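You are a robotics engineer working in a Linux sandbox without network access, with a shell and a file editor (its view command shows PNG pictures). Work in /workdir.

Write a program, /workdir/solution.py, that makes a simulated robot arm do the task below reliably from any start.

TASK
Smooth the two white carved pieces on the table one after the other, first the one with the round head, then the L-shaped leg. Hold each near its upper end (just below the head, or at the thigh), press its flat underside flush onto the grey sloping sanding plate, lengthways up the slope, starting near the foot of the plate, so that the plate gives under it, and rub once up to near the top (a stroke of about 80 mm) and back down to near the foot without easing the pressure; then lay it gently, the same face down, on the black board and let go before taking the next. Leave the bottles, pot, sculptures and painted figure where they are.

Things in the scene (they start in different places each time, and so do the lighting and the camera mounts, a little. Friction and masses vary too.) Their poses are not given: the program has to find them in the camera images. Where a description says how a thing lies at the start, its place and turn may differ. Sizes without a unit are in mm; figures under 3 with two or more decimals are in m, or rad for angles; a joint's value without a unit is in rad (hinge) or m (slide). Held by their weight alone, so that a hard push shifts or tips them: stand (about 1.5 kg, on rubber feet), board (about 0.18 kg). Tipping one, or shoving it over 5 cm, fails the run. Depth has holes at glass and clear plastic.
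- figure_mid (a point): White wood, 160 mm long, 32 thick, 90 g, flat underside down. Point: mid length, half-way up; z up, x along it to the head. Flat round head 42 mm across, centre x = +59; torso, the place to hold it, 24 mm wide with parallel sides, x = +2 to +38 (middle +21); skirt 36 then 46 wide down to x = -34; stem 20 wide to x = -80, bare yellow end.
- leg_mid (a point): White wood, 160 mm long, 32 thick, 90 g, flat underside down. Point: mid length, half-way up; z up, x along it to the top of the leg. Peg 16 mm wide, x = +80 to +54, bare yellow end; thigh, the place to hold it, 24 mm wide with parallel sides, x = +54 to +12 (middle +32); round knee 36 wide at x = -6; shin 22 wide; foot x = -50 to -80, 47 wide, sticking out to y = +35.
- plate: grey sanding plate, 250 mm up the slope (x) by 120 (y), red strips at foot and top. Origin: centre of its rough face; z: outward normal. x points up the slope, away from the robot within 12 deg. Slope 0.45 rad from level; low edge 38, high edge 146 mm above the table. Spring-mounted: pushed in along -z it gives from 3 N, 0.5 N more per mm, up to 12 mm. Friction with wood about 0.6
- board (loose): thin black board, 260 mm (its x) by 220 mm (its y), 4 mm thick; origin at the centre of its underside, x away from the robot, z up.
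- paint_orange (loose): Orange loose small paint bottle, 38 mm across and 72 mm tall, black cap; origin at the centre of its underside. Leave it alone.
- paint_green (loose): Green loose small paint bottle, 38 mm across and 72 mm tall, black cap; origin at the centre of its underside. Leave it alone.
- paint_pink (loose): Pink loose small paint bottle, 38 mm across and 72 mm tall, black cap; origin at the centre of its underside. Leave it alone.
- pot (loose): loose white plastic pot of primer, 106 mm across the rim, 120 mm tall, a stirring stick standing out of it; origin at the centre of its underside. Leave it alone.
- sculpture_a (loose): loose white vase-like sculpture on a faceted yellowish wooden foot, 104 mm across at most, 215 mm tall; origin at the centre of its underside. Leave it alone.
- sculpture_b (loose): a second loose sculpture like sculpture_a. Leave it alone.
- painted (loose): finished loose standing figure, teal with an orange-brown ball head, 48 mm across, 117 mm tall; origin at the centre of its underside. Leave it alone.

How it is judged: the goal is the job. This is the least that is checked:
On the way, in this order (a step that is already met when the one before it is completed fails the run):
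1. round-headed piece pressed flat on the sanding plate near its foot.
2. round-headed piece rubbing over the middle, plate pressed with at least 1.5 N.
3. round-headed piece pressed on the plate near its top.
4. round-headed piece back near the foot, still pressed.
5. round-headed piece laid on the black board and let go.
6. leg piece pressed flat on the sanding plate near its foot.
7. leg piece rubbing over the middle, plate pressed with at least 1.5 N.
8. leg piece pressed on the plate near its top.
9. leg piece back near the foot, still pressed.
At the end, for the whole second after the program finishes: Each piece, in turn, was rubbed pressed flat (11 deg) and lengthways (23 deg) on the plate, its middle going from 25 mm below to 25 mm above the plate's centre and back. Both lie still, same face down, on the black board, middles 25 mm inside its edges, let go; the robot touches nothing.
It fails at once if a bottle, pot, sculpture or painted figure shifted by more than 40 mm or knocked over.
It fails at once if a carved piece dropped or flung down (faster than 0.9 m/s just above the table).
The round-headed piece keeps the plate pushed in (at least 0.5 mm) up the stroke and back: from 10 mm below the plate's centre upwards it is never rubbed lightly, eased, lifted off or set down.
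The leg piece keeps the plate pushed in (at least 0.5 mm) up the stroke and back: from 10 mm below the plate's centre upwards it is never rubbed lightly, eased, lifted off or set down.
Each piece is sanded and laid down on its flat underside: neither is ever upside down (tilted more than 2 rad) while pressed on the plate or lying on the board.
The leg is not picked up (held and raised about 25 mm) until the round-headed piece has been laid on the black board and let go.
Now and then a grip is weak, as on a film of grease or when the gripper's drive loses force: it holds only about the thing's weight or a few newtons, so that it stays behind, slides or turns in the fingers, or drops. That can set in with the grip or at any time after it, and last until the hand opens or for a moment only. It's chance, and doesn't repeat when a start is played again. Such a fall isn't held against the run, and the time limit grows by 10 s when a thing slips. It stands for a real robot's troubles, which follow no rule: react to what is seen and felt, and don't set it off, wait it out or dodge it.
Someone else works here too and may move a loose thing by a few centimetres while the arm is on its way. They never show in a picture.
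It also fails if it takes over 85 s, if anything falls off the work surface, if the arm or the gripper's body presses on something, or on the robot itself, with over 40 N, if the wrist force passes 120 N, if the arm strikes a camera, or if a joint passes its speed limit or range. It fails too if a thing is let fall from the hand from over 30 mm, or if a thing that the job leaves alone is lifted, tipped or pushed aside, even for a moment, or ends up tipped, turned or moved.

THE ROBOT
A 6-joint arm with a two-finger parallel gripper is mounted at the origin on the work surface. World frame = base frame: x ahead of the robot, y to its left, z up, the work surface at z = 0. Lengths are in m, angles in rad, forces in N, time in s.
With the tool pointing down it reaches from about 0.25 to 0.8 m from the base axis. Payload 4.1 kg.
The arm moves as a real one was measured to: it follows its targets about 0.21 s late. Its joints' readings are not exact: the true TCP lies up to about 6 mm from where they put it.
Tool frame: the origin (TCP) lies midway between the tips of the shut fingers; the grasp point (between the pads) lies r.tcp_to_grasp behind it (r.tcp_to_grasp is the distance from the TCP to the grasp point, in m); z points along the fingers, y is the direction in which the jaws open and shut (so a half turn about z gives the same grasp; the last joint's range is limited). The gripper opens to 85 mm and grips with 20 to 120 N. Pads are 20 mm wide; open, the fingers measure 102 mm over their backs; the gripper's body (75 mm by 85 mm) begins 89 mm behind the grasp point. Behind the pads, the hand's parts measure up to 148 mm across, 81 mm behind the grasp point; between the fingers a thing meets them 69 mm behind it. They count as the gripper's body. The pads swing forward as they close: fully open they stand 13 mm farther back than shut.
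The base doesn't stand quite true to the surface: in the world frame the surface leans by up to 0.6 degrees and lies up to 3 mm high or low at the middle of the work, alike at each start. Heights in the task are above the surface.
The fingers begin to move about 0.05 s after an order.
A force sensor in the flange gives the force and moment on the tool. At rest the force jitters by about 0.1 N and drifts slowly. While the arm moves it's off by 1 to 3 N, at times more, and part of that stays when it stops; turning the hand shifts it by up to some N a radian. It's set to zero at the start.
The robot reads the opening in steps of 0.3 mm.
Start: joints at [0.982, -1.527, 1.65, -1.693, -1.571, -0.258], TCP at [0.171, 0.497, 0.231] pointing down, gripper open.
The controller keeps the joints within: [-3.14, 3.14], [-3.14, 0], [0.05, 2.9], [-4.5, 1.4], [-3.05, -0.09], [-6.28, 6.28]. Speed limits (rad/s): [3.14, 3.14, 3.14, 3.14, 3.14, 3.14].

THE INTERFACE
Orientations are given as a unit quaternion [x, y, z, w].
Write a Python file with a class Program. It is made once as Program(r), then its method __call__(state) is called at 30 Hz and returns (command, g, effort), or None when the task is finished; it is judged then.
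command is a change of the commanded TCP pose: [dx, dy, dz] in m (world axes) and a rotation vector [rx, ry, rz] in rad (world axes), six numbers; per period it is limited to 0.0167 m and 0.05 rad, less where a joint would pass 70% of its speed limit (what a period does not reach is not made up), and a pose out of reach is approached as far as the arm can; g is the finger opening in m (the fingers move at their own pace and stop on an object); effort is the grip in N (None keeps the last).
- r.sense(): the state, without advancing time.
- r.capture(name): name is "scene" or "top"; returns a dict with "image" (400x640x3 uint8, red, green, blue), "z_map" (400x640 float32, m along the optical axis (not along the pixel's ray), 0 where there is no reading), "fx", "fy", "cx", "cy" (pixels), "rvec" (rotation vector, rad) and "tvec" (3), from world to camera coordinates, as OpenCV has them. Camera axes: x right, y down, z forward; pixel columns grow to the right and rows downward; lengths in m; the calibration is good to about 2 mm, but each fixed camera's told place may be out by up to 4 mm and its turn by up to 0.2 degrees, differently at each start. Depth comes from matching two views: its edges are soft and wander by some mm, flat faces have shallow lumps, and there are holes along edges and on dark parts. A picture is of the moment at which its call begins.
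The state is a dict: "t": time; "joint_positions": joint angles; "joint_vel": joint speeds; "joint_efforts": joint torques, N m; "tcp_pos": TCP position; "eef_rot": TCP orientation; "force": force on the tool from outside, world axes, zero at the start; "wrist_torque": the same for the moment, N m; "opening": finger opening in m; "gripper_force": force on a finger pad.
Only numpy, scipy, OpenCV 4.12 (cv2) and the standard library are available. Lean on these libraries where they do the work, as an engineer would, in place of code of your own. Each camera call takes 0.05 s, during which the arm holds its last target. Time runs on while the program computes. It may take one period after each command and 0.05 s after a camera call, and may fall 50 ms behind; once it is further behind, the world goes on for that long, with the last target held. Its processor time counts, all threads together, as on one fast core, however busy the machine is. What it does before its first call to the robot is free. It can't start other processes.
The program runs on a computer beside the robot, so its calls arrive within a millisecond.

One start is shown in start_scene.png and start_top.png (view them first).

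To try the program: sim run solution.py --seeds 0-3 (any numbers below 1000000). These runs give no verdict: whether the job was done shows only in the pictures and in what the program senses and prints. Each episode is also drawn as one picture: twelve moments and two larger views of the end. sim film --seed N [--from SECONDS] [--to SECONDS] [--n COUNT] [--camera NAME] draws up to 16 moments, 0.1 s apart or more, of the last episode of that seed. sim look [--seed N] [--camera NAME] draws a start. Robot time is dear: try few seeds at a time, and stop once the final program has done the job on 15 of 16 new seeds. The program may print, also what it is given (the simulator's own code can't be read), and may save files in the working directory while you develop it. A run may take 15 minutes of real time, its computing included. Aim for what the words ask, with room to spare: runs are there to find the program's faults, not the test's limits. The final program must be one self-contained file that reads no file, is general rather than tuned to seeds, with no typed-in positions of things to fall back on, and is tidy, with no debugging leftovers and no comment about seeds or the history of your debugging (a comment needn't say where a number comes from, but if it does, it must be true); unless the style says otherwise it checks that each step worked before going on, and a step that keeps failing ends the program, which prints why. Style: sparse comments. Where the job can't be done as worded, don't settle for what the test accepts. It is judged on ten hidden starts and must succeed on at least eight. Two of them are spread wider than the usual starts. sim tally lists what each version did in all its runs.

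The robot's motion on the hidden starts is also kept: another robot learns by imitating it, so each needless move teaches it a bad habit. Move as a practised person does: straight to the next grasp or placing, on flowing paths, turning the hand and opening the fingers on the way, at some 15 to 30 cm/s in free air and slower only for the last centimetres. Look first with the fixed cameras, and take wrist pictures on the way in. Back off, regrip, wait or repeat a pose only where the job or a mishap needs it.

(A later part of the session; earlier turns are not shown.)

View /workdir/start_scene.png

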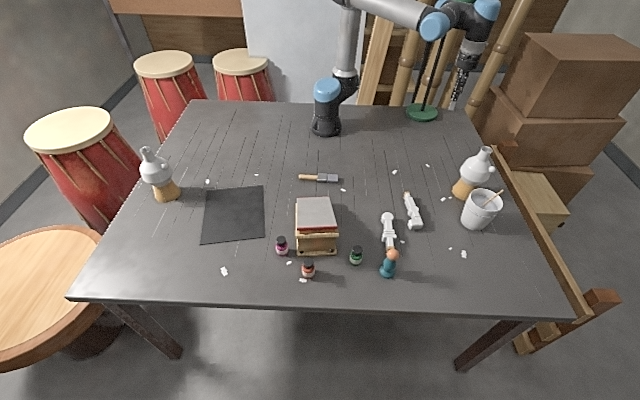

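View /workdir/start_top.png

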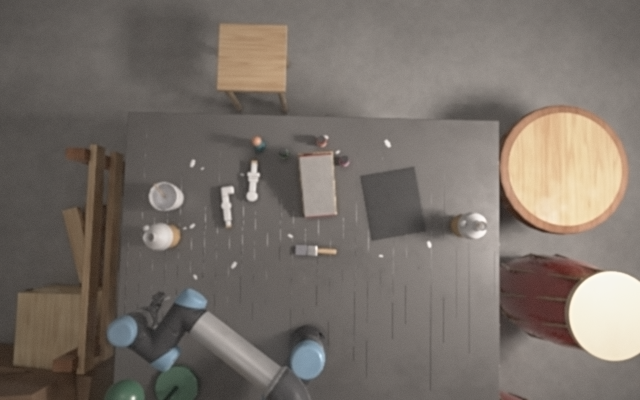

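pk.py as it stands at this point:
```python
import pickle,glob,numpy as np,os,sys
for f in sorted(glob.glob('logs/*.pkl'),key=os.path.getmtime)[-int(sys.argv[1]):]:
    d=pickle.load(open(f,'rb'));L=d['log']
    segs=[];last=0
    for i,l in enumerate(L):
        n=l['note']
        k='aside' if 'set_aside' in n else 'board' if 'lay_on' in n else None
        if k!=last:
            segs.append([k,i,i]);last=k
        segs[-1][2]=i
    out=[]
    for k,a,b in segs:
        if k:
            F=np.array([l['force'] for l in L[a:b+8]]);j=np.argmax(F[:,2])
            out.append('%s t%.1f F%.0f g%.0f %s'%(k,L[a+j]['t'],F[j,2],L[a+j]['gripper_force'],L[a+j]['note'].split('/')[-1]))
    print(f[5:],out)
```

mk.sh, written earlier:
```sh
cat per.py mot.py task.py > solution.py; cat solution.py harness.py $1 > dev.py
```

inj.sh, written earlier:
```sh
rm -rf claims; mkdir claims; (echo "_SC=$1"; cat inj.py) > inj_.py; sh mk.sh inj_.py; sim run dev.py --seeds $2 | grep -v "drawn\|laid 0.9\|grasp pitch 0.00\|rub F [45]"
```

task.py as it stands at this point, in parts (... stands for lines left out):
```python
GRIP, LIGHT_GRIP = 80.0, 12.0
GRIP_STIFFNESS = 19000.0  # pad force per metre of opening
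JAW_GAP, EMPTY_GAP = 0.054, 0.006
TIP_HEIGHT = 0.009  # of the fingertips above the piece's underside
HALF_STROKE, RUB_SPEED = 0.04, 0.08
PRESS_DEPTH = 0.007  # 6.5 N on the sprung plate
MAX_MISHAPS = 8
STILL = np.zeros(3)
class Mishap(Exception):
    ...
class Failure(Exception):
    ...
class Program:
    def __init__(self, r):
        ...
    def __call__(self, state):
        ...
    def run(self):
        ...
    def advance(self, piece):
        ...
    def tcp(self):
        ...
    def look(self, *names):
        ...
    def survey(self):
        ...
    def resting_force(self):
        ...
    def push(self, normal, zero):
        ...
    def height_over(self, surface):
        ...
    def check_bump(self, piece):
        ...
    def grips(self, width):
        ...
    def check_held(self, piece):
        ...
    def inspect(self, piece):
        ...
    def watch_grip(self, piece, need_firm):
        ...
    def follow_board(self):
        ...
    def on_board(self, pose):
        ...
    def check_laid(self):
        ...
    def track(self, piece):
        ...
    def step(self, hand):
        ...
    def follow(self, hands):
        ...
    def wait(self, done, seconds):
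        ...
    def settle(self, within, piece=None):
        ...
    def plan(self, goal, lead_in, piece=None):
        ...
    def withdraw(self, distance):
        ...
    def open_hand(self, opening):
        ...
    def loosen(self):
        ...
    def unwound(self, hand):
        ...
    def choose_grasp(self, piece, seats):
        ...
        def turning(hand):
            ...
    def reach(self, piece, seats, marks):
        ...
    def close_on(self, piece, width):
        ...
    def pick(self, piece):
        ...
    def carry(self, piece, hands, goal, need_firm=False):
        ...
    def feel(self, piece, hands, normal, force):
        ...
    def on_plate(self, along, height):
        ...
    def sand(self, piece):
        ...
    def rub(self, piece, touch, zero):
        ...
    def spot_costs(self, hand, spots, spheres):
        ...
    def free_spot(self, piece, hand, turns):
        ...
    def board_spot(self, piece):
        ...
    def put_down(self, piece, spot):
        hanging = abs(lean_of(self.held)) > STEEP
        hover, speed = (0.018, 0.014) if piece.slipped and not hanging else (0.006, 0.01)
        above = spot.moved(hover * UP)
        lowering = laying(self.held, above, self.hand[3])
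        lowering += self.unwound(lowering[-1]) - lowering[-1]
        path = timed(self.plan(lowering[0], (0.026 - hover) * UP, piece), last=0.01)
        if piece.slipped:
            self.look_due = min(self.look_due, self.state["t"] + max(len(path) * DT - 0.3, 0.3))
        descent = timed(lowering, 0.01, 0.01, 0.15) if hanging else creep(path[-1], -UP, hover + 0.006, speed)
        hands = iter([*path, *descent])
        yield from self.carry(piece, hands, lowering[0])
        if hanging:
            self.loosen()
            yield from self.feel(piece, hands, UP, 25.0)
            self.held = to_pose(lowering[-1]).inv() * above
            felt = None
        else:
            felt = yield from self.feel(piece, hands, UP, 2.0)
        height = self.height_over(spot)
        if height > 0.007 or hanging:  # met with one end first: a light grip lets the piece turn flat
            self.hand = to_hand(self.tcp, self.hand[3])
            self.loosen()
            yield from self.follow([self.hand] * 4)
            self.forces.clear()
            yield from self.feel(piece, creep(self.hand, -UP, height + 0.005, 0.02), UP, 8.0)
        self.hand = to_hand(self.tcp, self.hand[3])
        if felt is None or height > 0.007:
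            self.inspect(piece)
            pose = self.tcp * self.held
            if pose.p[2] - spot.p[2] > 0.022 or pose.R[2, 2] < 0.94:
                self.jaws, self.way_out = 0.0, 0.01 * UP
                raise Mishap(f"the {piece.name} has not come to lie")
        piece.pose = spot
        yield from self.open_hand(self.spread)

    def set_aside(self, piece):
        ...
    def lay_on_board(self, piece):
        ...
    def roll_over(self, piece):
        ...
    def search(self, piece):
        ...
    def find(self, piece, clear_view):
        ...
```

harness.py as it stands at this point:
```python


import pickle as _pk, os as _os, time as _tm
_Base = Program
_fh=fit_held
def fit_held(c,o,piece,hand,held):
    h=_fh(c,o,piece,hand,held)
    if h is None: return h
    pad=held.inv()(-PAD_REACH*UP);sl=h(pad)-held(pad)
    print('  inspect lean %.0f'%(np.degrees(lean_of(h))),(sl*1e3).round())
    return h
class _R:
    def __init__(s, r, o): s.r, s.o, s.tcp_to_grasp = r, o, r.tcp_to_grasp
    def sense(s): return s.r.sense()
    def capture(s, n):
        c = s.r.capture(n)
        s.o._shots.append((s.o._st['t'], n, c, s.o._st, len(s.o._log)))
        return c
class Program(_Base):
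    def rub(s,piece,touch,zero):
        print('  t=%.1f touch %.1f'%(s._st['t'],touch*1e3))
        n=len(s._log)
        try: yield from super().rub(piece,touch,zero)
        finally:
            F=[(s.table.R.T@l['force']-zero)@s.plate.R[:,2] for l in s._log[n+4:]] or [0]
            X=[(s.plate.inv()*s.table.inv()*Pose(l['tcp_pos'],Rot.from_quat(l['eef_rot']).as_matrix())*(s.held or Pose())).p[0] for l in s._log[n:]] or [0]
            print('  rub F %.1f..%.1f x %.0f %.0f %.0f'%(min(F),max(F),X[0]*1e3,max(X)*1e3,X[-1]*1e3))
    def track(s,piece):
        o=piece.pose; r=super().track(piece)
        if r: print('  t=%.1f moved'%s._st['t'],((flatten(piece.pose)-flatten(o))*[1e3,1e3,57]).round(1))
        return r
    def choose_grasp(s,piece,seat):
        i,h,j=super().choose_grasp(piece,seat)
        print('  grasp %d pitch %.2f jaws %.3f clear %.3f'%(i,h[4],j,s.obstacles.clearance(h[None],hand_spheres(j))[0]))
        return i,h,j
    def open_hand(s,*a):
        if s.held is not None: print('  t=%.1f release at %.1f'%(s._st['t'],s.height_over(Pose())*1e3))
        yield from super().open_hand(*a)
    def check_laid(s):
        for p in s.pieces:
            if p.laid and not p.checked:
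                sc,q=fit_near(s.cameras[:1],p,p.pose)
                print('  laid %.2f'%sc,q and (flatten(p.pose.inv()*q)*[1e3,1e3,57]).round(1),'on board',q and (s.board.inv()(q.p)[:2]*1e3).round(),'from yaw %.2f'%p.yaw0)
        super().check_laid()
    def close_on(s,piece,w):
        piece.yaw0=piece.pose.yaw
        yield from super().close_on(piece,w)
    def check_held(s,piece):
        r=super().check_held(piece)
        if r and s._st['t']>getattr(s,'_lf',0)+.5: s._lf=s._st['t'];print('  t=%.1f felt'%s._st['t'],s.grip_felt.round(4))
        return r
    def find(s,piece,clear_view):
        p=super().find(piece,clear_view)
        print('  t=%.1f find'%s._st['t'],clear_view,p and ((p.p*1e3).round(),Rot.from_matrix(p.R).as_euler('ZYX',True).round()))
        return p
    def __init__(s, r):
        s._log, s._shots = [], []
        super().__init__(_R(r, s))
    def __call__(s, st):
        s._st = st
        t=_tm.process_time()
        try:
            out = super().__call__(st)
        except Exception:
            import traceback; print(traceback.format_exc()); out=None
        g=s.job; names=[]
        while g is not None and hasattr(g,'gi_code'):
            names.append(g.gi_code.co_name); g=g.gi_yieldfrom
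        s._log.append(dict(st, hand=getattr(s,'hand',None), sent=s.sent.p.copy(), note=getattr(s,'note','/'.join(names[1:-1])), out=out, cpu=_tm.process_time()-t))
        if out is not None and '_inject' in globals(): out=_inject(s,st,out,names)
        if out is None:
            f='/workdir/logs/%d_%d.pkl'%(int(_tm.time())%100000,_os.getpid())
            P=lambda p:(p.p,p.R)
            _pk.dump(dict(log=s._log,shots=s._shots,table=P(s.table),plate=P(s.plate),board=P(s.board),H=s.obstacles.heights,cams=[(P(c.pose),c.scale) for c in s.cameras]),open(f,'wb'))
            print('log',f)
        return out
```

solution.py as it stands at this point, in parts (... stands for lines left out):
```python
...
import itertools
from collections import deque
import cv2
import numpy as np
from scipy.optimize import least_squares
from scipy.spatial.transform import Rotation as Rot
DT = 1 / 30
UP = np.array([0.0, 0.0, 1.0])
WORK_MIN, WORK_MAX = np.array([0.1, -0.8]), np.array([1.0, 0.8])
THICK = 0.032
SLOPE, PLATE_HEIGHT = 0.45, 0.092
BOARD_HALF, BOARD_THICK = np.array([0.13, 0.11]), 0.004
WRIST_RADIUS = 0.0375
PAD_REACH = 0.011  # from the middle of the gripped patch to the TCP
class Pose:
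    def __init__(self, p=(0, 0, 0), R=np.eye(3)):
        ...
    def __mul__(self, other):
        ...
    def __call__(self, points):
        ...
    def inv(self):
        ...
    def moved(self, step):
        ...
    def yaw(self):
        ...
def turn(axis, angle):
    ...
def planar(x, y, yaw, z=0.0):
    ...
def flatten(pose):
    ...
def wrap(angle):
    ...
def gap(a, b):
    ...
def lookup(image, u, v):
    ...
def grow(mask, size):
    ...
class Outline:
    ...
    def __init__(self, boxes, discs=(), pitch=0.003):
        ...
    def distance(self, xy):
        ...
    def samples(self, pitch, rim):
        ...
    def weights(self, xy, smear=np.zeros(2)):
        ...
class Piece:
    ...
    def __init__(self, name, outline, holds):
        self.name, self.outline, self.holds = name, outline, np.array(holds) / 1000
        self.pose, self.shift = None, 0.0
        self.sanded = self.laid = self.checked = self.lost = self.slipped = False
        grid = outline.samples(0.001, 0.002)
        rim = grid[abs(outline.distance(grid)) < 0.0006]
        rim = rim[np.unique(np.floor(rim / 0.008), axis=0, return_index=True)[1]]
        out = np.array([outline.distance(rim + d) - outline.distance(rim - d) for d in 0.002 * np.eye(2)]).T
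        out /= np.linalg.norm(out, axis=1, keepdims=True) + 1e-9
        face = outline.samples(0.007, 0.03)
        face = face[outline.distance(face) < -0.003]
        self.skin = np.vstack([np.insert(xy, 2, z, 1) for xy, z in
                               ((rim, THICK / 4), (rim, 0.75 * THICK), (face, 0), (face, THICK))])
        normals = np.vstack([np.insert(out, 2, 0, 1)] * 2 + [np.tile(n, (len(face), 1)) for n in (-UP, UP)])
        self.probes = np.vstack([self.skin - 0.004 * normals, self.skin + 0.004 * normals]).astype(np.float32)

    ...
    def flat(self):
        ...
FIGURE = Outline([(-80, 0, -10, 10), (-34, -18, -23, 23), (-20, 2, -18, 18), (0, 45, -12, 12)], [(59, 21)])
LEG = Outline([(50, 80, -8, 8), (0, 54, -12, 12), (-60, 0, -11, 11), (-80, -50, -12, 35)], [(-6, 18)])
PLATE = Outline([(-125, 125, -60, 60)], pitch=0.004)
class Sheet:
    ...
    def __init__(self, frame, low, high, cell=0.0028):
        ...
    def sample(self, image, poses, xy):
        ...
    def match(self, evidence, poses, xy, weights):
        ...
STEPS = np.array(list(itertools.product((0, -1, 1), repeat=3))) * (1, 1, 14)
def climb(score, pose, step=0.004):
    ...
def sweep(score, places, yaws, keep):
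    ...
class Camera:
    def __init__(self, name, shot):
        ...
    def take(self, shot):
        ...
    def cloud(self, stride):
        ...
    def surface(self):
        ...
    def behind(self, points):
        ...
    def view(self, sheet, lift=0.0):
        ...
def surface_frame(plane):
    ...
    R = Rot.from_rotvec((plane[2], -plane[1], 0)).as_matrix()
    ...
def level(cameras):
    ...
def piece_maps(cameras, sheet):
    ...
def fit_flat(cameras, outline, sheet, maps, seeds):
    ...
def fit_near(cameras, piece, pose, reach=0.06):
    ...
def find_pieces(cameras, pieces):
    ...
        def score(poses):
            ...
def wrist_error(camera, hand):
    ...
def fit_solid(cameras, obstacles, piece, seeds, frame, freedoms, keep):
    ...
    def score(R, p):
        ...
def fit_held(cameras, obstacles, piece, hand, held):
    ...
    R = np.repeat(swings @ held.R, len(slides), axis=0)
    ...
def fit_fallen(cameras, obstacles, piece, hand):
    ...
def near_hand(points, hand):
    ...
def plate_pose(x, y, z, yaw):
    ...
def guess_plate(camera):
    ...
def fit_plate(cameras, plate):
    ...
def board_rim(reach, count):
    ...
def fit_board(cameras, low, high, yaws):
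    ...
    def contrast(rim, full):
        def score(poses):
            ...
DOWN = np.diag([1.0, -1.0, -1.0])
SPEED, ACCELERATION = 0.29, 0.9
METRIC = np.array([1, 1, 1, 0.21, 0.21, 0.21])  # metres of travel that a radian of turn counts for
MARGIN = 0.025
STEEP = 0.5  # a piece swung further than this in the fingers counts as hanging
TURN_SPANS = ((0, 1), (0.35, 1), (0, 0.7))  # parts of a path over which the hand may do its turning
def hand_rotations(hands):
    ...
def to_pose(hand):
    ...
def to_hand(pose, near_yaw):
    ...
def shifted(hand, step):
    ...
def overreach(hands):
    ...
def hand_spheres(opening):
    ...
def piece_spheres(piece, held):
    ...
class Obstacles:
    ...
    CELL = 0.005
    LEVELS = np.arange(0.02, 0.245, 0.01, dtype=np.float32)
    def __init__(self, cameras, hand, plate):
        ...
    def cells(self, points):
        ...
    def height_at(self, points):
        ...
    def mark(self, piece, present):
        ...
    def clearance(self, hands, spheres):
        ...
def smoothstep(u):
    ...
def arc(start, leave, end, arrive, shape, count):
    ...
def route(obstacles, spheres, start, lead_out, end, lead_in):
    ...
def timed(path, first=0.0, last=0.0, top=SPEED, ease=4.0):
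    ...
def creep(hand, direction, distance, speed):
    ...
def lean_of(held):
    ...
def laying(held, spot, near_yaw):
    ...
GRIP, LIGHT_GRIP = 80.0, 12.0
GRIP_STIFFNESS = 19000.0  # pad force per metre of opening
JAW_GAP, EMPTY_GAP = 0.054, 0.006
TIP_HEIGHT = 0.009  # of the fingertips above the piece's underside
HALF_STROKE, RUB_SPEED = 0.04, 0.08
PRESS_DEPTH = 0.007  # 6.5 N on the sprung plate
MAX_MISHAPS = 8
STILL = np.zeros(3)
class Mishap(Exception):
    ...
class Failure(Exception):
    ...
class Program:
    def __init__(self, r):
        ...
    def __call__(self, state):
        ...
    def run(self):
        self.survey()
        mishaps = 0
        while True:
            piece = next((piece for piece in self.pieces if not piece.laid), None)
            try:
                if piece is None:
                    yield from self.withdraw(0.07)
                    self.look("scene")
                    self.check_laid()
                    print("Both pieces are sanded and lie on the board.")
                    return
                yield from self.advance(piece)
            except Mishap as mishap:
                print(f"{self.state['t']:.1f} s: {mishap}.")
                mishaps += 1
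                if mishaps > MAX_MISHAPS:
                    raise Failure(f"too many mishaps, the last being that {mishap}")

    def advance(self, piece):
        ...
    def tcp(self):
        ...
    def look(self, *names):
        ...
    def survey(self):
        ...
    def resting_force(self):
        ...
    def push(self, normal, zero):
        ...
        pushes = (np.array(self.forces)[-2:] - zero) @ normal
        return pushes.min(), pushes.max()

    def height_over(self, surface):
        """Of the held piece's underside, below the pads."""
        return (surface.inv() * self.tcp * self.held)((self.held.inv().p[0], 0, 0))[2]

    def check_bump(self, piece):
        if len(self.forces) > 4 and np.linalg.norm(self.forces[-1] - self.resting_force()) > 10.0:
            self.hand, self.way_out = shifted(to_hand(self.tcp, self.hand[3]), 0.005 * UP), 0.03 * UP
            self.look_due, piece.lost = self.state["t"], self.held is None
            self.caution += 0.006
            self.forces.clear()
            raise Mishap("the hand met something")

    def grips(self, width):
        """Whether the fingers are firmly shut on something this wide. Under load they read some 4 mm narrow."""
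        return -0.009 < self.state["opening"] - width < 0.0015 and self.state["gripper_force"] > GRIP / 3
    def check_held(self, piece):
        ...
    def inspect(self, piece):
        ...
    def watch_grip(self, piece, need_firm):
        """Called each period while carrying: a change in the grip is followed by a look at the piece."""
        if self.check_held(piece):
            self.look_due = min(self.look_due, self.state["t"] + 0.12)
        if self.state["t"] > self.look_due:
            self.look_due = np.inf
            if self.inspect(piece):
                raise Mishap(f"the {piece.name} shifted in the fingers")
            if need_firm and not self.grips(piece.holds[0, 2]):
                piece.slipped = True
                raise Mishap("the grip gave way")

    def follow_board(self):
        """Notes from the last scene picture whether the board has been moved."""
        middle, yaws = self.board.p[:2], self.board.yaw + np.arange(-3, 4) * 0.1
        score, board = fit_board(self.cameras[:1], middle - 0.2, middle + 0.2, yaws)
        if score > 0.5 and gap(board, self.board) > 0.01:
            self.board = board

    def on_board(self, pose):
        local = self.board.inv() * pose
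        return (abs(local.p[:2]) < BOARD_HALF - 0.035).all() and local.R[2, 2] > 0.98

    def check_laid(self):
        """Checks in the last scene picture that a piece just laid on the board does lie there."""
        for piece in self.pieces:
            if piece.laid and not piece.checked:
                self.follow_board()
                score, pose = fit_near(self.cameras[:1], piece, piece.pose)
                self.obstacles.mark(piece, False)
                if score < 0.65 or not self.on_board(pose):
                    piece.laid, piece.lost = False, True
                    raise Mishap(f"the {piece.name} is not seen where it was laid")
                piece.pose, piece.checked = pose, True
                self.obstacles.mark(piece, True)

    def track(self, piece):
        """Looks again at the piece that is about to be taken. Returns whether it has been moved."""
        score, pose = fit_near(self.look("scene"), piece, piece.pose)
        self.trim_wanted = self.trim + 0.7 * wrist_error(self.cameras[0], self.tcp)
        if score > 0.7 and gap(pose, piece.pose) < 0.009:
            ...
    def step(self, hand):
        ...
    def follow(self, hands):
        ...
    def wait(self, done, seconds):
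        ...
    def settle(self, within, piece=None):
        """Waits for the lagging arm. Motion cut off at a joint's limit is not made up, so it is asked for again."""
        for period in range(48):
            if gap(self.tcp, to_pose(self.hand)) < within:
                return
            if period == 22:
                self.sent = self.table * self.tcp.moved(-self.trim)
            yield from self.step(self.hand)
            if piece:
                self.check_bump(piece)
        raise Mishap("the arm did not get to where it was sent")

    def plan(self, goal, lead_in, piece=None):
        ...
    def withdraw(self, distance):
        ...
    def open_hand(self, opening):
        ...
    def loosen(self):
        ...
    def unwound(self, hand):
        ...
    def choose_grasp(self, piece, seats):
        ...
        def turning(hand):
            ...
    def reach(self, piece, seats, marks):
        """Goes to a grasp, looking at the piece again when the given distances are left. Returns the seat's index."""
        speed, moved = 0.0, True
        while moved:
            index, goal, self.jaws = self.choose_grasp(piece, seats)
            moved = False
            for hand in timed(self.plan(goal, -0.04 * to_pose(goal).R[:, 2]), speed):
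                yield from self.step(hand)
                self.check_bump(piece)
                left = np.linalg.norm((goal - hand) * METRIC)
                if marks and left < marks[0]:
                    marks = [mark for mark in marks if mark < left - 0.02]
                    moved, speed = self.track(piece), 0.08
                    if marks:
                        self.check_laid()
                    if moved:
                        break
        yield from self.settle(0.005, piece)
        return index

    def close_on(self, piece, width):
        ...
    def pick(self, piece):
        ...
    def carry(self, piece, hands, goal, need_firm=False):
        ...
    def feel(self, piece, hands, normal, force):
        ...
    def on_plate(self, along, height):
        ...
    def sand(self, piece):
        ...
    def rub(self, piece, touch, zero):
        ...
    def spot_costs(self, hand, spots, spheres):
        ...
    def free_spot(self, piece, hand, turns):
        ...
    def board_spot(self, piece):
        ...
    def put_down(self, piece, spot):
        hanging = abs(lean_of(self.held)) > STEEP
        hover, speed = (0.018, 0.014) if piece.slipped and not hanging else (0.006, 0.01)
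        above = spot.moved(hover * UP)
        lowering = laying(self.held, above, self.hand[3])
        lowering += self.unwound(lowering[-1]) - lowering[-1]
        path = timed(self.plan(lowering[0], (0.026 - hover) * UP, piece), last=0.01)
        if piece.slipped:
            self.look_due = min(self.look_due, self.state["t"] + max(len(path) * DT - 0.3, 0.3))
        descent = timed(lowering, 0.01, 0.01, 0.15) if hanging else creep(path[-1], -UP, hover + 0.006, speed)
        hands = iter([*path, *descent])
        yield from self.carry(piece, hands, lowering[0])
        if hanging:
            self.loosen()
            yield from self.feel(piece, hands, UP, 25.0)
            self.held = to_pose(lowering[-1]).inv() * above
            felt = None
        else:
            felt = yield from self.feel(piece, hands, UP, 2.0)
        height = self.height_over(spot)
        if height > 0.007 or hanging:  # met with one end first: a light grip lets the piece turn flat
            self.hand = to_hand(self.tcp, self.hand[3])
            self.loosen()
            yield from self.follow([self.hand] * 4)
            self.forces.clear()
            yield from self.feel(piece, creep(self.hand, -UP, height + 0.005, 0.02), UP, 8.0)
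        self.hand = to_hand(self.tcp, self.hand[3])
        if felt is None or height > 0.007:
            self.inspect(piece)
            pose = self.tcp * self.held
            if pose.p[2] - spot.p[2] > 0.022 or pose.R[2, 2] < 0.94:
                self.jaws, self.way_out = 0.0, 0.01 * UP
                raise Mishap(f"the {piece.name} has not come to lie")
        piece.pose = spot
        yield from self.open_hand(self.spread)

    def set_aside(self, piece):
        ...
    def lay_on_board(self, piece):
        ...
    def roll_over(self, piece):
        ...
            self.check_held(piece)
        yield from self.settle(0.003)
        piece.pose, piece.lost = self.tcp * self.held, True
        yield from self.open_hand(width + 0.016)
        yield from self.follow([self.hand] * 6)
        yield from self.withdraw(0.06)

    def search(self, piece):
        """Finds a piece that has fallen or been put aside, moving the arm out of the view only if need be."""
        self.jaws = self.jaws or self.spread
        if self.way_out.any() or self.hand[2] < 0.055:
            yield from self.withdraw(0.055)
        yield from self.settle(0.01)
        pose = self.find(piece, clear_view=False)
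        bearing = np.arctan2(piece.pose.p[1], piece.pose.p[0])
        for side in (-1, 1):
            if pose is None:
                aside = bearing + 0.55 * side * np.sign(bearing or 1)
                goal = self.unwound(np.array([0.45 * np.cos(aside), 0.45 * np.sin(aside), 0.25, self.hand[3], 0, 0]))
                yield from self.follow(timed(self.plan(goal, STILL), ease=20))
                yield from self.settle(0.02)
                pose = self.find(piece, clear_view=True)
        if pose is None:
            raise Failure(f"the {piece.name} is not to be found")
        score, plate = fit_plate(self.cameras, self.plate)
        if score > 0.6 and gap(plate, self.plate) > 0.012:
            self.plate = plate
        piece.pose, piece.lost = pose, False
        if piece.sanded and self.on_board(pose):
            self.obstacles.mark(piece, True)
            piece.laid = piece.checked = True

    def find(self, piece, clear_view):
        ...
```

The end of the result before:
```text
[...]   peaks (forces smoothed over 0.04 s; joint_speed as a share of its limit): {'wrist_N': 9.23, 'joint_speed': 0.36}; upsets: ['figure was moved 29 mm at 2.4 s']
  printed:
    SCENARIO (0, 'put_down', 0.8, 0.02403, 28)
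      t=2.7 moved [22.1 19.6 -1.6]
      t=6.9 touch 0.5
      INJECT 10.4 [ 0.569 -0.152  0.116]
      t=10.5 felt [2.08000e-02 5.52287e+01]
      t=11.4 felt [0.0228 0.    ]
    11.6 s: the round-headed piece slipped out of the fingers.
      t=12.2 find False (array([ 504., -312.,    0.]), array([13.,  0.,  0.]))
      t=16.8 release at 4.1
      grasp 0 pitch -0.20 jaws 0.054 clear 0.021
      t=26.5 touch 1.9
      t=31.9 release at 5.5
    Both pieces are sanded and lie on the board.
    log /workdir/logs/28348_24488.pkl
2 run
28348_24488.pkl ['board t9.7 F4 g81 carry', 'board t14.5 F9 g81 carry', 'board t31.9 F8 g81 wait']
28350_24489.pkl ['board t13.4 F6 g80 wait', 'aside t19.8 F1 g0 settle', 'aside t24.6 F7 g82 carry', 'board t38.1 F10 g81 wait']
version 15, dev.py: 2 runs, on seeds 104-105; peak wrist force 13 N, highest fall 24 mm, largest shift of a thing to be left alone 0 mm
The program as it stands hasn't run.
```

```bash
cd /workdir && python3 - <<'E'
def sub(f,a,b):
    s=open(f).read(); assert s.count(a)==1,(f,a,s.count(a)); open(f,'w').write(s.replace(a,b))
sub('task.py','''        if hanging:
            self.loosen()
            yield from self.feel(piece, hands, UP, 25.0)
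            self.held = to_pose(lowering[-1]).inv() * above
            felt = None
        else:
            felt = yield from self.feel(piece, hands, UP, 2.0)
''','''        felt = yield from self.feel(piece, hands, UP, 2.0)
        if hanging:
            self.loosen()
            yield from self.feel(piece, hands, UP, 25.0)
            self.held, felt = to_pose(lowering[-1]).inv() * above, None
''')
E
sh inj.sh "[(1,'sand',1.0,.02400,20),(1,'put_down',0.8,.02402,17)]" 105-106; OMP_NUM_THREADS=1 python3 pk.py 2; sim tally | tail -2
```

```text
seed 105: ran (32.75 s, 0.47 s of it while the program computed)
  peaks (forces smoothed over 0.04 s; joint_speed as a share of its limit): {'wrist_N': 9.25, 'joint_speed': 0.37}; upsets: ['figure was moved 29 mm at 2.4 s']
  printed:
    SCENARIO (1, 'sand', 1.0, 0.024, 20)
      t=2.8 moved [22.4 20.6  0. ]
      t=7.0 touch 0.5
      t=12.6 release at 5.1
      grasp 0 pitch -0.20 jaws 0.054 clear 0.021
      t=17.9 felt [ 0.0228 21.9091]
      inspect lean 11 [-3.  1.  9.]
    18.0 s: the grip gave way.
    18.3 s: the leg slipped out of the fingers.
      INJECT 18.7 [0.497 0.421 0.065]
      t=18.9 find False (array([518., 459.,   0.]), array([-141.,    0.,    0.]))
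      grasp 0 pitch -0.20 jaws 0.054 clear 0.021
      t=25.2 touch 1.9
      rub F 6.0..7.4 x -37 41 -29
      t=30.6 release at 5.5
    Both pieces are sanded and lie on the board.
    log /workdir/logs/28407_28128.pkl
seed 106: ran (34.16 s, 0.57 s of it while the program computed)
  peaks (forces smoothed over 0.04 s; joint_speed as a share of its limit): {'wrist_N': 18.54, 'joint_speed': 0.36}
  printed:
    SCENARIO (1, 'put_down', 0.8, 0.02402, 17)
      t=6.7 touch 1.4
      t=11.9 release at 4.8
      t=16.1 felt [ 0.0228 22.362 ]
      inspect lean -1 [ 3. -3.  9.]
    16.2 s: the grip gave way.
    16.7 s: the leg slipped out of the fingers.
      INJECT 17.1 [0.402 0.24  0.05 ]
      t=17.3 find False (array([427., 222.,   0.]), array([141.,   0.,   0.]))
      t=19.1 felt [2.01000e-02 7.07978e+01]
      inspect lean -6 [ 3. -3.  0.]
    19.2 s: the leg shifted in the fingers.
      t=21.0 release at 4.1
      t=21.8 find False (array([424., 222.,   0.]), array([140.,   0.,   0.]))
      t=27.0 touch 1.9
      t=32.0 release at 5.4
    Both pieces are sanded and lie on the board.
    log /workdir/logs/28409_28127.pkl
2 run
28407_28128.pkl ['board t12.7 F7 g81 wait', 'aside t18.1 F1 g2 carry', 'board t30.6 F8 g81 wait']
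28409_28127.pkl ['board t12.0 F9 g81 wait', 'aside t16.6 F24 g12 follow', 'aside t21.0 F8 g86 wait', 'board t29.7 F7 g79 carry']
version 16, dev.py: 2 runs, on seeds 105-106; peak wrist force 18 N, highest fall 0 mm, largest shift of a thing to be left alone 0 mm
The program as it stands hasn't run.
```

```bash
cd /workdir && sh inj.sh "[(1,'sand',1.0,.02401,18),(1,'put_down',0.8,.02402,17)]" 100-101; OMP_NUM_THREADS=1 python3 pk.py 2; sim tally | tail -2
```

```text
seed 100: stopped at 53.33 s: the program stopped with an error, or used up its computing time (53.33 s, 1.17 s of it while the program computed)
  peaks (forces smoothed over 0.04 s; joint_speed as a share of its limit): {'wrist_N': 107.44, 'joint_speed': 0.45}
  printed:
    Traceback (most recent call last):
      File "/workdir/dev.py", line 1321, in __call__
        _pk.dump(dict(log=s._log,shots=s._shots,table=P(s.table),plate=P(s.plate),board=P(s.board),H=s.obstacles.heights,cams=[(P(c.pose),c.scale) for c in s.cameras]),open(f,'wb'))
        ~~~~~~~~^^^^^^^^^^^^^^^^^^^^^^^^^^^^^^^^^^^^^^^^^^^^^^^^^^^^^^^^^^^^^^^^^^^^^^^^^^^^^^^^^^^^^^^^^^^^^^^^^^^^^^^^^^^^^^^^^^^^^^^^^^^^^^^^^^^^^^^^^^^^^^^^^^^^^^^^^^^^^^^^^^^^^
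    OSError: [Errno 27] File too large
    SCENARIO (1, 'put_down', 0.8, 0.02402, 17)
      t=6.3 touch 0.5
      t=12.0 release at 3.7
      t=18.7 touch 1.0
      INJECT 22.2 [ 0.592 -0.085  0.117]
      t=22.3 felt [2.11000e-02 5.40087e+01]
      t=22.8 felt [0.024  9.7498]
      inspect lean -28 [-2.  3.  3.]
    22.9 s: the leg shifted in the fingers.
    23.1 s: the hand met something.
      inspect lean -19 [-3.  4.  0.]
    23.1 s: the leg shifted in the fingers.
      t=24.8 felt [ 0.0231 15.5104]
    25.3 s: the leg has not come to lie.
      t=25.5 felt [2.21000e-02 3.51538e+01]
      t=26.0 felt [1.95000e-02 8.26577e+01]
      t=26.6 felt [1.95000e-02 8.97785e+01]
      t=27.2 felt [ 0.0247 16.5019]
      t=27.4 release at 22.8
      laid 0.81 [ -3.5 -30.   15.2] on board [ -4. -90.] from yaw -1.69
    28.3 s: the leg is not seen where it was laid.
      t=28.4 find False None
      t=30.4 find True (array([ 531., -478.,    4.]), array([42.,  0.,  0.]))
    33.6 s: the grip on the leg is wrong (28 mm, 79 N).
      t=34.2 find False None
      t=36.3 find True (array([ 527., -480.,    1.]), array([-141.,    1.,   -0.]))
      grasp 0 pitch 0.01 jaws 0.054 clear 0.034
      t=38.5 moved [-20.6  67.7  -9.2]
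      grasp 3 pitch 0.00 jaws 0.046 clear 0.020
      t=44.5 release at 2.4
    45.3 s: the leg is not seen where it was laid.
      t=45.4 find False (array([ 546., -492.,    0.]), array([35.,  0.,  0.]))
    46.6 s: the hand met something.
      t=47.2 find False None
      t=49.3 find True (array([ 549., -491.,    4.]), array([35.,  0.,  0.]))
    53.3 s: the hand met something.
    Stopped: too many mishaps, the last being that the hand met something.
seed 101: ran (29.74 s, 0.46 s of it while the program computed)
  peaks (forces smoothed over 0.04 s; joint_speed as a share of its limit): {'wrist_N': 18.59, 'joint_speed': 0.42}
  printed:
    SCENARIO (1, 'sand', 1.0, 0.02401, 18)
      t=6.2 touch 1.3
      t=12.1 release at 3.4
      INJECT 16.8 [0.48  0.077 0.076]
      t=16.8 felt [2.11000e-02 5.31044e+01]
      inspect lean -13 [ 1. -2. 16.]
    16.9 s: the leg shifted in the fingers.
      t=17.5 felt [0.0228 0.    ]
    17.6 s: the leg slipped out of the fingers.
      t=17.8 find False (array([507.,  95.,   0.]), array([-86.,   0.,   0.]))
      grasp 0 pitch 0.00 jaws 0.044 clear 0.015
      t=22.1 touch 1.8
      t=27.6 release at 5.0
    Both pieces are sanded and lie on the board.
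    log /workdir/logs/28447_31541.pkl
2 run
28447_31541.pkl ['board t12.2 F9 g82 wait', 'aside t18.0 F1 g0 reach', 'board t27.7 F7 g80 wait']
version 17, dev.py: 2 runs, on seeds 100-101; peak wrist force 107 N, highest fall 22 mm, largest shift of a thing to be left alone 0 mm
The program as it stands hasn't run.
Traceback (most recent call last):
  File "/workdir/pk.py", line 3, in <module>
    d=pickle.load(open(f,'rb'));L=d['log']
_pickle.UnpicklingError: pickle data was truncated
```

```bash
cd /workdir && rm -f $(ls -t logs/*.pkl | head -1); ls -t logs | head -2; sim film --seed 100 --from 22.2 --to 28.2 --n 16; sim film --seed 100 --from 28.5 --to 53.3 --n 16; sim film --help | head -20
```

```text
28447_31541.pkl
28409_28127.pkl
picture: /workdir/pics/part_5_100.png
picture: /workdir/pics/part_6_100.png
usage: sim film [-h] [--seed SEED] [--from START] [--to STOP] [--n N]
                [--camera CAMERA]

options:
  -h, --help       show this help message and exit
  --seed SEED
  --from START
  --to STOP
  --n N
  --camera CAMERA
```

View /workdir/pics/part_5_100.png

View /workdir/pics/part_6_100.png

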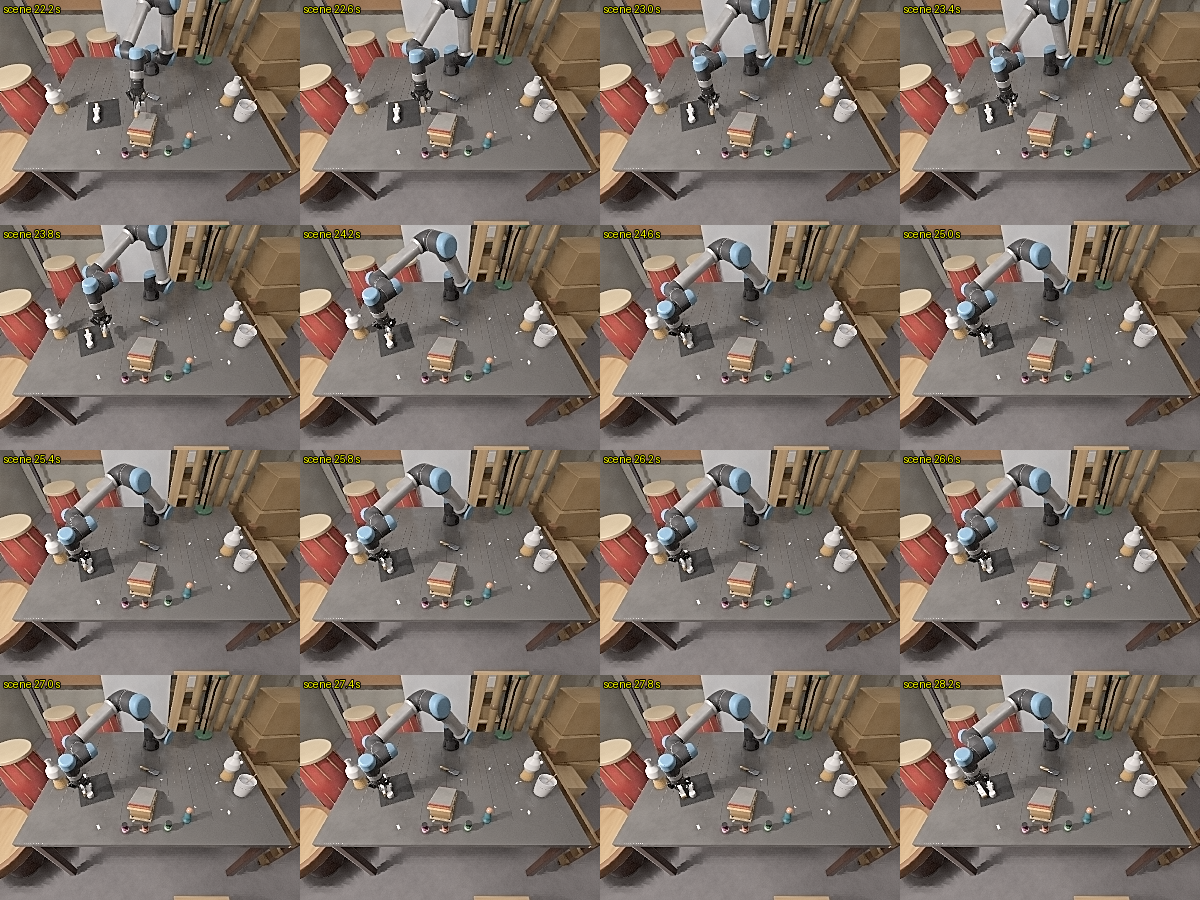

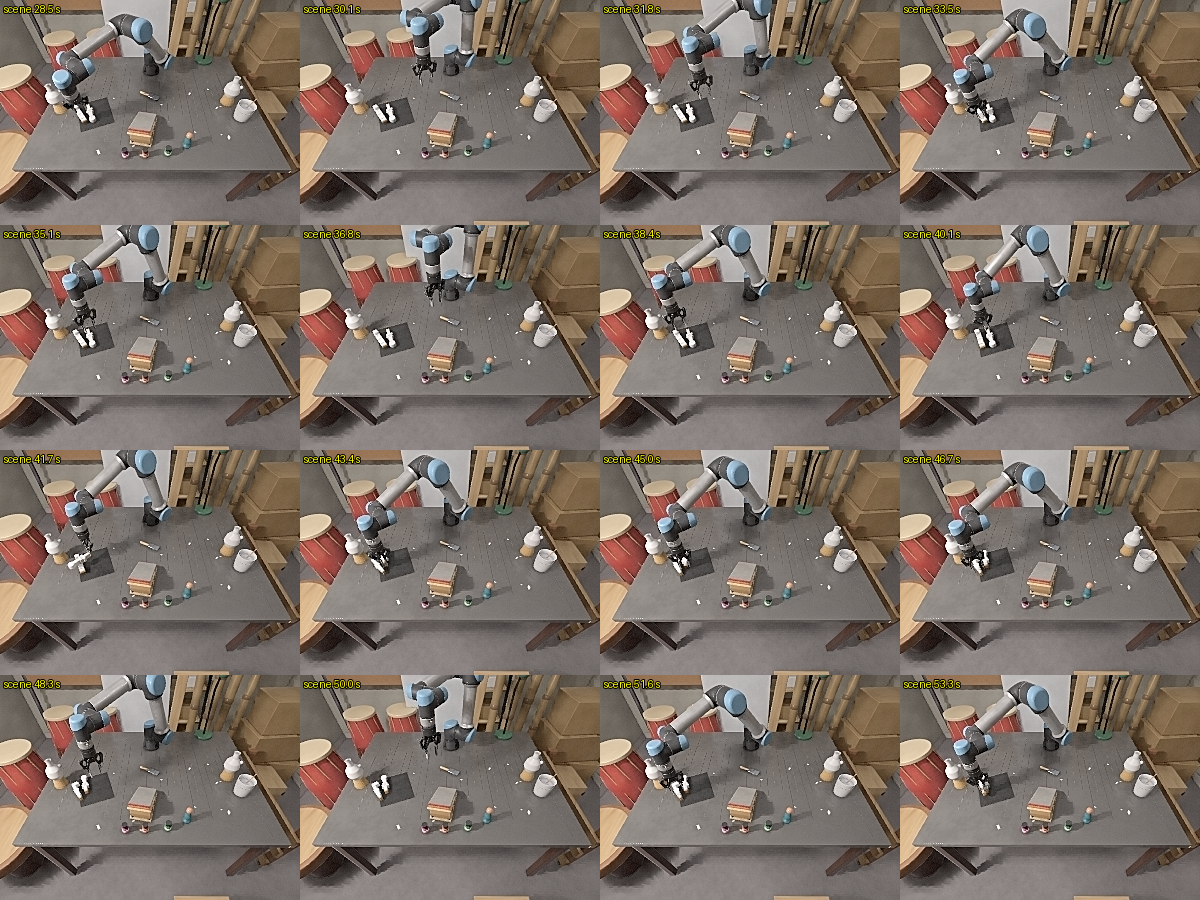

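```bash
cd /workdir && export OMP_NUM_THREADS=1; sh mk.sh; python3 - <<'E'
import pickle,glob,numpy as np,os
from solution import *
fs=sorted(glob.glob('logs/*.pkl'),key=os.path.getmtime)
for f in fs[-7:]:
    d=pickle.load(open(f,'rb'));L=d['log']
    i=next(i for i,l in enumerate(L) if 'lay_on' in l['note']);j=next(k for k in range(i,len(L)) if 'lay_on' not in L[k]['note'])
    P=np.array([l['tcp_pos'] for l in L[i:j]]);top=P[:,2].argmax()
    print(f[5:],'dur %.1f'%(L[j]['t']-L[i]['t']),'top %.0f'%(P[top,2]*1e3),[(z,round(1e3*np.hypot(*(P[top:][np.argmax(P[top:,2]<z/1e3)]-P[-1])[:2]))) for z in (110,90,75,60,45)])
ps=[Piece('f',FIGURE,[(23,0,24)]),Piece('l',LEG,[(31,0,24)])]
for f in fs[-45:]:
    d=pickle.load(open(f,'rb'))
    if 'withdraw' not in d['log'][-2]['note'] or 'search' in d['log'][-2]['note']: continue
    t,n,c,*_=d['shots'][-1]
    cam=Camera(n,c);cam.pose=Pose(*d['cams'][0][0]);cam.scale=d['cams'][0][1];cam.take(c)
    B=Pose(*d['board']);pl=Pose(*d['plate'])
    heading=B.yaw+np.pi/2*np.round(wrap(pl.yaw-B.yaw)/(np.pi/2));fr=planar(*B.p[:2],heading,0.004);side=np.sign(fr.inv()(pl.p)[1])
    r=[fit_near([cam],p,fr*Pose((0,0.045*side*s,0))) for p,s in zip(ps,(-1,1))]
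    print(f[5:],[('%.2f'%s,(B.inv()(q.p)[:2]*1e3).round()) for s,q in r])
E
```

```text
28303_19273.pkl dur 3.2 top 116 [(110, 256), (90, 136), (75, 72), (60, 32), (45, 9)]
28303_19279.pkl dur 2.8 top 115 [(110, 171), (90, 93), (75, 50), (60, 23), (45, 8)]
28348_24488.pkl dur 2.0 top 116 [(110, 214), (90, 97), (75, 33), (60, 307), (45, 307)]
28350_24489.pkl dur 3.7 top 118 [(110, 306), (90, 166), (75, 92), (60, 33), (45, 9)]
28407_28128.pkl dur 3.2 top 116 [(110, 256), (90, 136), (75, 72), (60, 32), (45, 9)]
28409_28127.pkl dur 2.8 top 115 [(110, 171), (90, 93), (75, 50), (60, 23), (45, 8)]
28447_31541.pkl dur 3.5 top 115 [(110, 284), (90, 154), (75, 81), (60, 32), (45, 9)]
26642_10952.pkl [('0.97', array([ -8., -24.])), ('0.82', array([-10., -24.]))]
26643_10953.pkl [('0.98', array([  3., -33.])), ('0.97', array([-9., 72.]))]
26643_10957.pkl [('0.94', array([ -3., -40.])), ('0.95', array([ 2., 48.]))]
26654_10956.pkl [('0.97', array([  3., -18.])), ('0.97', array([ 0., 71.]))]
26725_16163.pkl [('0.96', array([ -0., -39.])), ('0.97', array([ 0., 64.]))]
26727_16166.pkl [('0.97', array([-13., -38.])), ('0.96', array([ 0., 65.]))]
26728_16164.pkl [('0.97', array([  2., -55.])), ('0.87', array([27., 60.]))]
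26736_16162.pkl [('0.96', array([ -7., -41.])), ('0.97', array([ 3., 50.]))]
26755_17860.pkl [('0.97', array([  1., -38.])), ('0.95', array([-3., 50.]))]
26759_18032.pkl [('0.98', array([ 21., -37.])), ('0.97', array([20., 69.]))]
26772_19352.pkl [('0.96', array([-40., -54.])), ('0.98', array([ 7., 65.]))]
26961_27264.pkl [('0.94', array([  1., -54.])), ('0.98', array([ 5., 52.]))]
26963_27260.pkl [('0.95', array([  5., -41.])), ('0.98', array([-0., 49.]))]
26967_27263.pkl [('0.79', array([-21., -56.])), ('0.97', array([23., 65.]))]
27194_1048.pkl [('0.91', array([-35.,  22.])), ('0.94', array([45., 65.]))]
27199_1050.pkl [('0.96', array([  4., -40.])), ('0.97', array([-36.,  65.]))]
27327_8437.pkl [('0.96', array([  7., -40.])), ('0.95', array([-29.,  67.]))]
27334_8440.pkl [('0.98', array([  3., -43.])), ('0.96', array([ 6., 45.]))]
27448_16284.pkl [('0.98', array([ -1., -40.])), ('0.98', array([-0., 51.]))]
27449_16287.pkl [('0.97', array([  2., -23.])), ('0.97', array([ 0., 62.]))]
27457_16285.pkl [('0.98', array([  1., -45.])), ('0.97', array([-25.,  14.]))]
27591_24933.pkl [('0.97', array([  0., -25.])), ('0.97', array([ 8., 64.]))]
27594_24932.pkl [('0.99', array([  4., -43.])), ('0.96', array([-22.,  18.]))]
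27595_24935.pkl [('0.97', array([  1., -38.])), ('0.98', array([39., 65.]))]
27596_24930.pkl [('0.94', array([  3., -41.])), ('0.96', array([ 6., 50.]))]
27653_30751.pkl [('0.97', array([  2., -40.])), ('0.99', array([ 0., 47.]))]
27657_30753.pkl [('0.95', array([  9., -40.])), ('0.97', array([ 2., 51.]))]
27664_30754.pkl [('0.98', array([  2., -39.])), ('0.97', array([-1., 63.]))]
27671_30752.pkl [('0.99', array([ -2., -42.])), ('0.98', array([ 2., 49.]))]
27941_5577.pkl [('0.95', array([  4., -39.])), ('0.98', array([ 2., 51.]))]
28293_19276.pkl [('0.97', array([  4., -39.])), ('0.98', array([-0., 49.]))]
28296_19275.pkl [('0.95', array([ -1., -42.])), ('0.97', array([ 2., 35.]))]
28303_19273.pkl [('0.97', array([  3., -49.])), ('0.98', array([ 5., 62.]))]
28303_19279.pkl [('0.98', array([  3., -40.])), ('0.97', array([ 0., 53.]))]
28348_24488.pkl [('0.99', array([  2., -40.])), ('0.96', array([ 2., 47.]))]
28350_24489.pkl [('0.98', array([  3., -39.])), ('0.97', array([ 2., 34.]))]
28407_28128.pkl [('0.98', array([  4., -42.])), ('0.98', array([ 2., 49.]))]
28409_28127.pkl [('0.98', array([  3., -41.])), ('0.98', array([ 5., 50.]))]
28447_31541.pkl [('0.97', array([  5., -39.])), ('0.98', array([ 3., 47.]))]
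```

```bash
cd /workdir && python3 - <<'E'
def sub(f,a,b,n=1):
    s=open(f).read(); assert s.count(a)==n,(f,a,s.count(a)); open(f,'w').write(s.replace(a,b))
f='task.py'
sub('per.py','self.pose, self.shift = None, 0.0','self.pose, self.shift, self.mishaps = None, 0.0, 0')
sub(f,'''        mishaps = 0
        while True:
            piece = next((piece for piece in self.pieces if not piece.laid), None)
            try:
                if piece is None:
                    yield from self.withdraw(0.07)
                    self.look("scene")
                    self.check_laid()
''','''        while True:
            piece = next((piece for piece in self.pieces if not piece.laid), self.pieces[-1])
            try:
                if piece.laid:
                    yield from self.withdraw(0.07)
                    self.look("scene")
                    self.check_laid(self.pieces)
''')
sub(f,'''                mishaps += 1
                if mishaps > MAX_MISHAPS:''','''                piece.mishaps += 1
                if piece.mishaps > MAX_MISHAPS:''')
sub(f,'''    def check_bump(self, piece):
        if len(self.forces) > 4 and np.linalg.norm(self.forces[-1] - self.resting_force()) > 10.0:
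            self.hand, self.way_out = shifted(to_hand(self.tcp, self.hand[3]), 0.005 * UP), 0.03 * UP
''','''    def check_bump(self, piece):
        """After an unexpected force, backs off, lets things come to rest and raises."""
        if len(self.forces) > 4 and np.linalg.norm(self.forces[-1] - self.resting_force()) > 10.0:
            yield from self.follow([shifted(to_hand(self.tcp, self.hand[3]), 0.02 * UP)] * 12)
            self.way_out = 0.015 * UP
''')
sub(f,'    self.check_bump(piece)','    yield from self.check_bump(piece)',3)
sub(f,'''        """Called each period while carrying: a change in the grip is followed by a look at the piece."""''',
'''        """Called each period while carrying: looks at the piece after a change in the grip and while that is weak."""''')
sub(f,'''            self.look_due = np.inf
            if self.inspect(piece):''','''            self.look_due = self.state["t"] + 0.3 if self.state["gripper_force"] < GRIP / 3 else np.inf
            if self.inspect(piece):''')
sub(f,'''        """Notes from the last scene picture whether the board has been moved."""''',
'''        """Notes from the last scene picture whether the board has been moved, and with it what lies on it."""''')
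sub(f,'''            self.board = board
''','''            for piece in self.pieces:
                if piece.laid:
                    self.refind(piece, board * self.board.inv() * piece.pose)
            self.board = board

    def refind(self, piece, expected):
        """Updates a laid piece's pose from the last scene picture. Returns whether it was seen."""
        score, pose = fit_near(self.cameras[:1], piece, expected)
        self.obstacles.mark(piece, False)
        piece.pose = pose if score > 0.65 else expected
        self.obstacles.mark(piece, True)
        return score > 0.65
''')
sub(f,'''    def check_laid(self):
        """Checks in the last scene picture that a piece just laid on the board does lie there."""
        for piece in self.pieces:
            if piece.laid and not piece.checked:
                self.follow_board()
                score, pose = fit_near(self.cameras[:1], piece, piece.pose)
                self.obstacles.mark(piece, False)
                if score < 0.65 or not self.on_board(pose):
                    piece.laid, piece.lost = False, True
                    raise Mishap(f"the {piece.name} is not seen where it was laid")
                piece.pose, piece.checked = pose, True
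                self.obstacles.mark(piece, True)
''','''    def check_laid(self, pieces):
        """Checks in the last scene picture that the pieces lie on the board."""
        if pieces:
            self.follow_board()
        for piece in pieces:
            piece.checked = self.refind(piece, piece.pose) and self.on_board(piece.pose)
            if not piece.checked:
                self.obstacles.mark(piece, False)
                piece.laid, piece.lost = False, True
                raise Mishap(f"the {piece.name} is not seen where it was laid")
''')
sub(f,'''                        self.check_laid()
''','''                        self.check_laid([other for other in self.pieces if other.laid and not other.checked])
''')
sub(f,'''            for hand in timed(self.plan(goal, -0.04 * to_pose(goal).R[:, 2]), speed):
''','''            path = self.plan(goal, -0.04 * to_pose(goal).R[:, 2])
            for hand in timed(path, speed, ease=1.5 if piece.mishaps else 4.0):
''')
sub(f,'''        path = timed(self.plan(lowering[0], (0.026 - hover) * UP, piece), last=0.01)
''','''        drop = np.clip(self.height_over(spot), 0.026, 0.05)  # straight down, so that a sagging piece drags nothing
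        path = timed(self.plan(lowering[0], (drop - hover) * UP, piece), last=0.01)
''')
sub('harness.py','''    def check_laid(s):
        for p in s.pieces:
            if p.laid and not p.checked:
''','''    def check_laid(s,ps):
        for p in ps:
            if 1:
''')
sub('harness.py','super().check_laid()','super().check_laid(ps)')
sub('harness.py','shots=s._shots,','shots=s._shots[:42],')
E
sh mk.sh; awk 'length>120{print FILENAME": "FNR": "length}' solution.py; grep -n "def search" -A26 task.py; sh inj.sh "[(1,'put_down',0.8,.02402,17),(1,'put_down',0.8,.02402,17)]" 100-101; OMP_NUM_THREADS=1 python3 pk.py 2; sim tally | tail -2
```

```text
563:    def search(self, piece):
564-        """Finds a piece that has fallen or been put aside, moving the arm out of the view only if need be."""
565-        self.jaws = self.jaws or self.spread
566-        if self.way_out.any() or self.hand[2] < 0.055:
567-            yield from self.withdraw(0.055)
568-        yield from self.settle(0.01)
569-        pose = self.find(piece, clear_view=False)
570-        bearing = np.arctan2(piece.pose.p[1], piece.pose.p[0])
571-        for side in (-1, 1):
572-            if pose is None:
573-                aside = bearing + 0.55 * side * np.sign(bearing or 1)
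574-                goal = self.unwound(np.array([0.45 * np.cos(aside), 0.45 * np.sin(aside), 0.25, self.hand[3], 0, 0]))
575-                yield from self.follow(timed(self.plan(goal, STILL), ease=20))
576-                yield from self.settle(0.02)
577-                pose = self.find(piece, clear_view=True)
578-        if pose is None:
579-            raise Failure(f"the {piece.name} is not to be found")
580-        score, plate = fit_plate(self.cameras, self.plate)
581-        if score > 0.6 and gap(plate, self.plate) > 0.012:
582-            self.plate = plate
583-        piece.pose, piece.lost = pose, False
584-        if piece.sanded and self.on_board(pose):
585-            self.obstacles.mark(piece, True)
586-            piece.laid = piece.checked = True
587-
588-    def find(self, piece, clear_view):
589-        """The pose of a lost piece, or None. Only with a clear view is one that does not lie flat believed."""
seed 100: ran (48.86 s, 0.71 s of it while the program computed)
  peaks (forces smoothed over 0.04 s; joint_speed as a share of its limit): {'wrist_N': 39.21, 'joint_speed': 0.52}
  printed:
    SCENARIO (1, 'put_down', 0.8, 0.02402, 17)
      t=4.8 felt [ 0.0231 21.905 ]
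    6.1 s: the round-headed piece met the plate +8 mm from where it should.
      t=8.8 felt [ 0.0228 20.2431]
      t=9.3 release at 2.3
      t=10.2 find False (array([ 506., -149.,    0.]), array([-10.,   0.,   0.]))
      t=13.9 touch 0.5
      t=19.6 release at 5.0
      t=26.3 touch 1.9
      INJECT 29.8 [ 0.591 -0.086  0.123]
      t=29.9 felt [2.11000e-02 5.40076e+01]
      inspect lean -36 [-19.  -3.  11.]
    30.0 s: the leg shifted in the fingers.
      inspect lean -44 [23.  1. -0.]
      t=30.6 felt [ 0.0228 20.1231]
      inspect lean -57 [21.  1.  6.]
    30.6 s: the leg shifted in the fingers.
      t=33.4 felt [2.11000e-02 5.44962e+01]
      t=34.7 release at 3.3
      laid 0.37 [-1.   1.   0.8] on board [  3. -42.] from yaw -0.17
      laid 0.08 [-2.   1.  -0.8] on board [-2. 61.] from yaw -1.69
    35.5 s: the round-headed piece is not seen where it was laid.
      t=35.6 find False (array([ 517., -367.,    4.]), array([12.,  0.,  0.]))
      laid 0.19 [ -4.1 -12.   13.6] on board [  4. -55.] from yaw -0.17
      laid 0.32 [-2.5 -1.  -0.4] on board [-2. 59.] from yaw -1.69
    36.5 s: the round-headed piece is not seen where it was laid.
      t=36.5 find False (array([ 516., -369.,    4.]), array([12.,  0.,  0.]))
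    38.9 s: the arm did not get to where it was sent.
    41.1 s: the arm did not get to where it was sent.
    43.2 s: the arm did not get to where it was sent.
    45.4 s: the arm did not get to where it was sent.
    47.6 s: the arm did not get to where it was sent.
    Stopped: too many mishaps, the last being that the arm did not get to where it was sent.
    log /workdir/logs/28649_7456.pkl
seed 101: ran (33.34 s, 0.72 s of it while the program computed)
  peaks (forces smoothed over 0.04 s; joint_speed as a share of its limit): {'wrist_N': 16.97, 'joint_speed': 0.45}
  printed:
    SCENARIO (1, 'put_down', 0.8, 0.02402, 17)
      t=6.2 touch 0.5
      t=12.4 release at 3.4
      t=19.2 touch 1.9
      INJECT 22.7 [ 0.637 -0.008  0.124]
      t=22.8 felt [2.11000e-02 5.31892e+01]
      inspect lean -12 [-11.   4.   2.]
    22.9 s: the leg shifted in the fingers.
      inspect lean -55 [ 9.  2. 18.]
    23.2 s: the leg shifted in the fingers.
      t=23.5 felt [ 0.0228 18.5905]
      inspect lean -63 [-1.  3.  3.]
      inspect lean -65 [1. 3. 3.]
    23.8 s: the leg shifted in the fingers.
      t=26.8 felt [2.08000e-02 5.62545e+01]
      t=28.2 release at 3.6
      laid 0.06 [-3.1 -0.1  6.8] on board [  3. -40.] from yaw 1.04
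    29.1 s: the round-headed piece is not seen where it was laid.
      t=29.2 find False None
      t=31.0 find True (array([ 548., -372.,    4.]), array([-3.,  0.,  0.]))
    Both pieces are sanded and lie on the board.
    log /workdir/logs/28631_7455.pkl
2 run
28631_7455.pkl ['board t12.4 F9 g82 wait', 'board t26.8 F12 g81 feel']
28649_7456.pkl ['aside t9.4 F42 g24 wait', 'board t19.7 F9 g81 wait', 'board t33.3 F9 g82 feel']
version 18, dev.py: 2 runs, on seeds 100-101; peak wrist force 39 N, highest fall 0 mm, largest shift of a thing to be left alone 0 mm
The program as it stands hasn't run.
```

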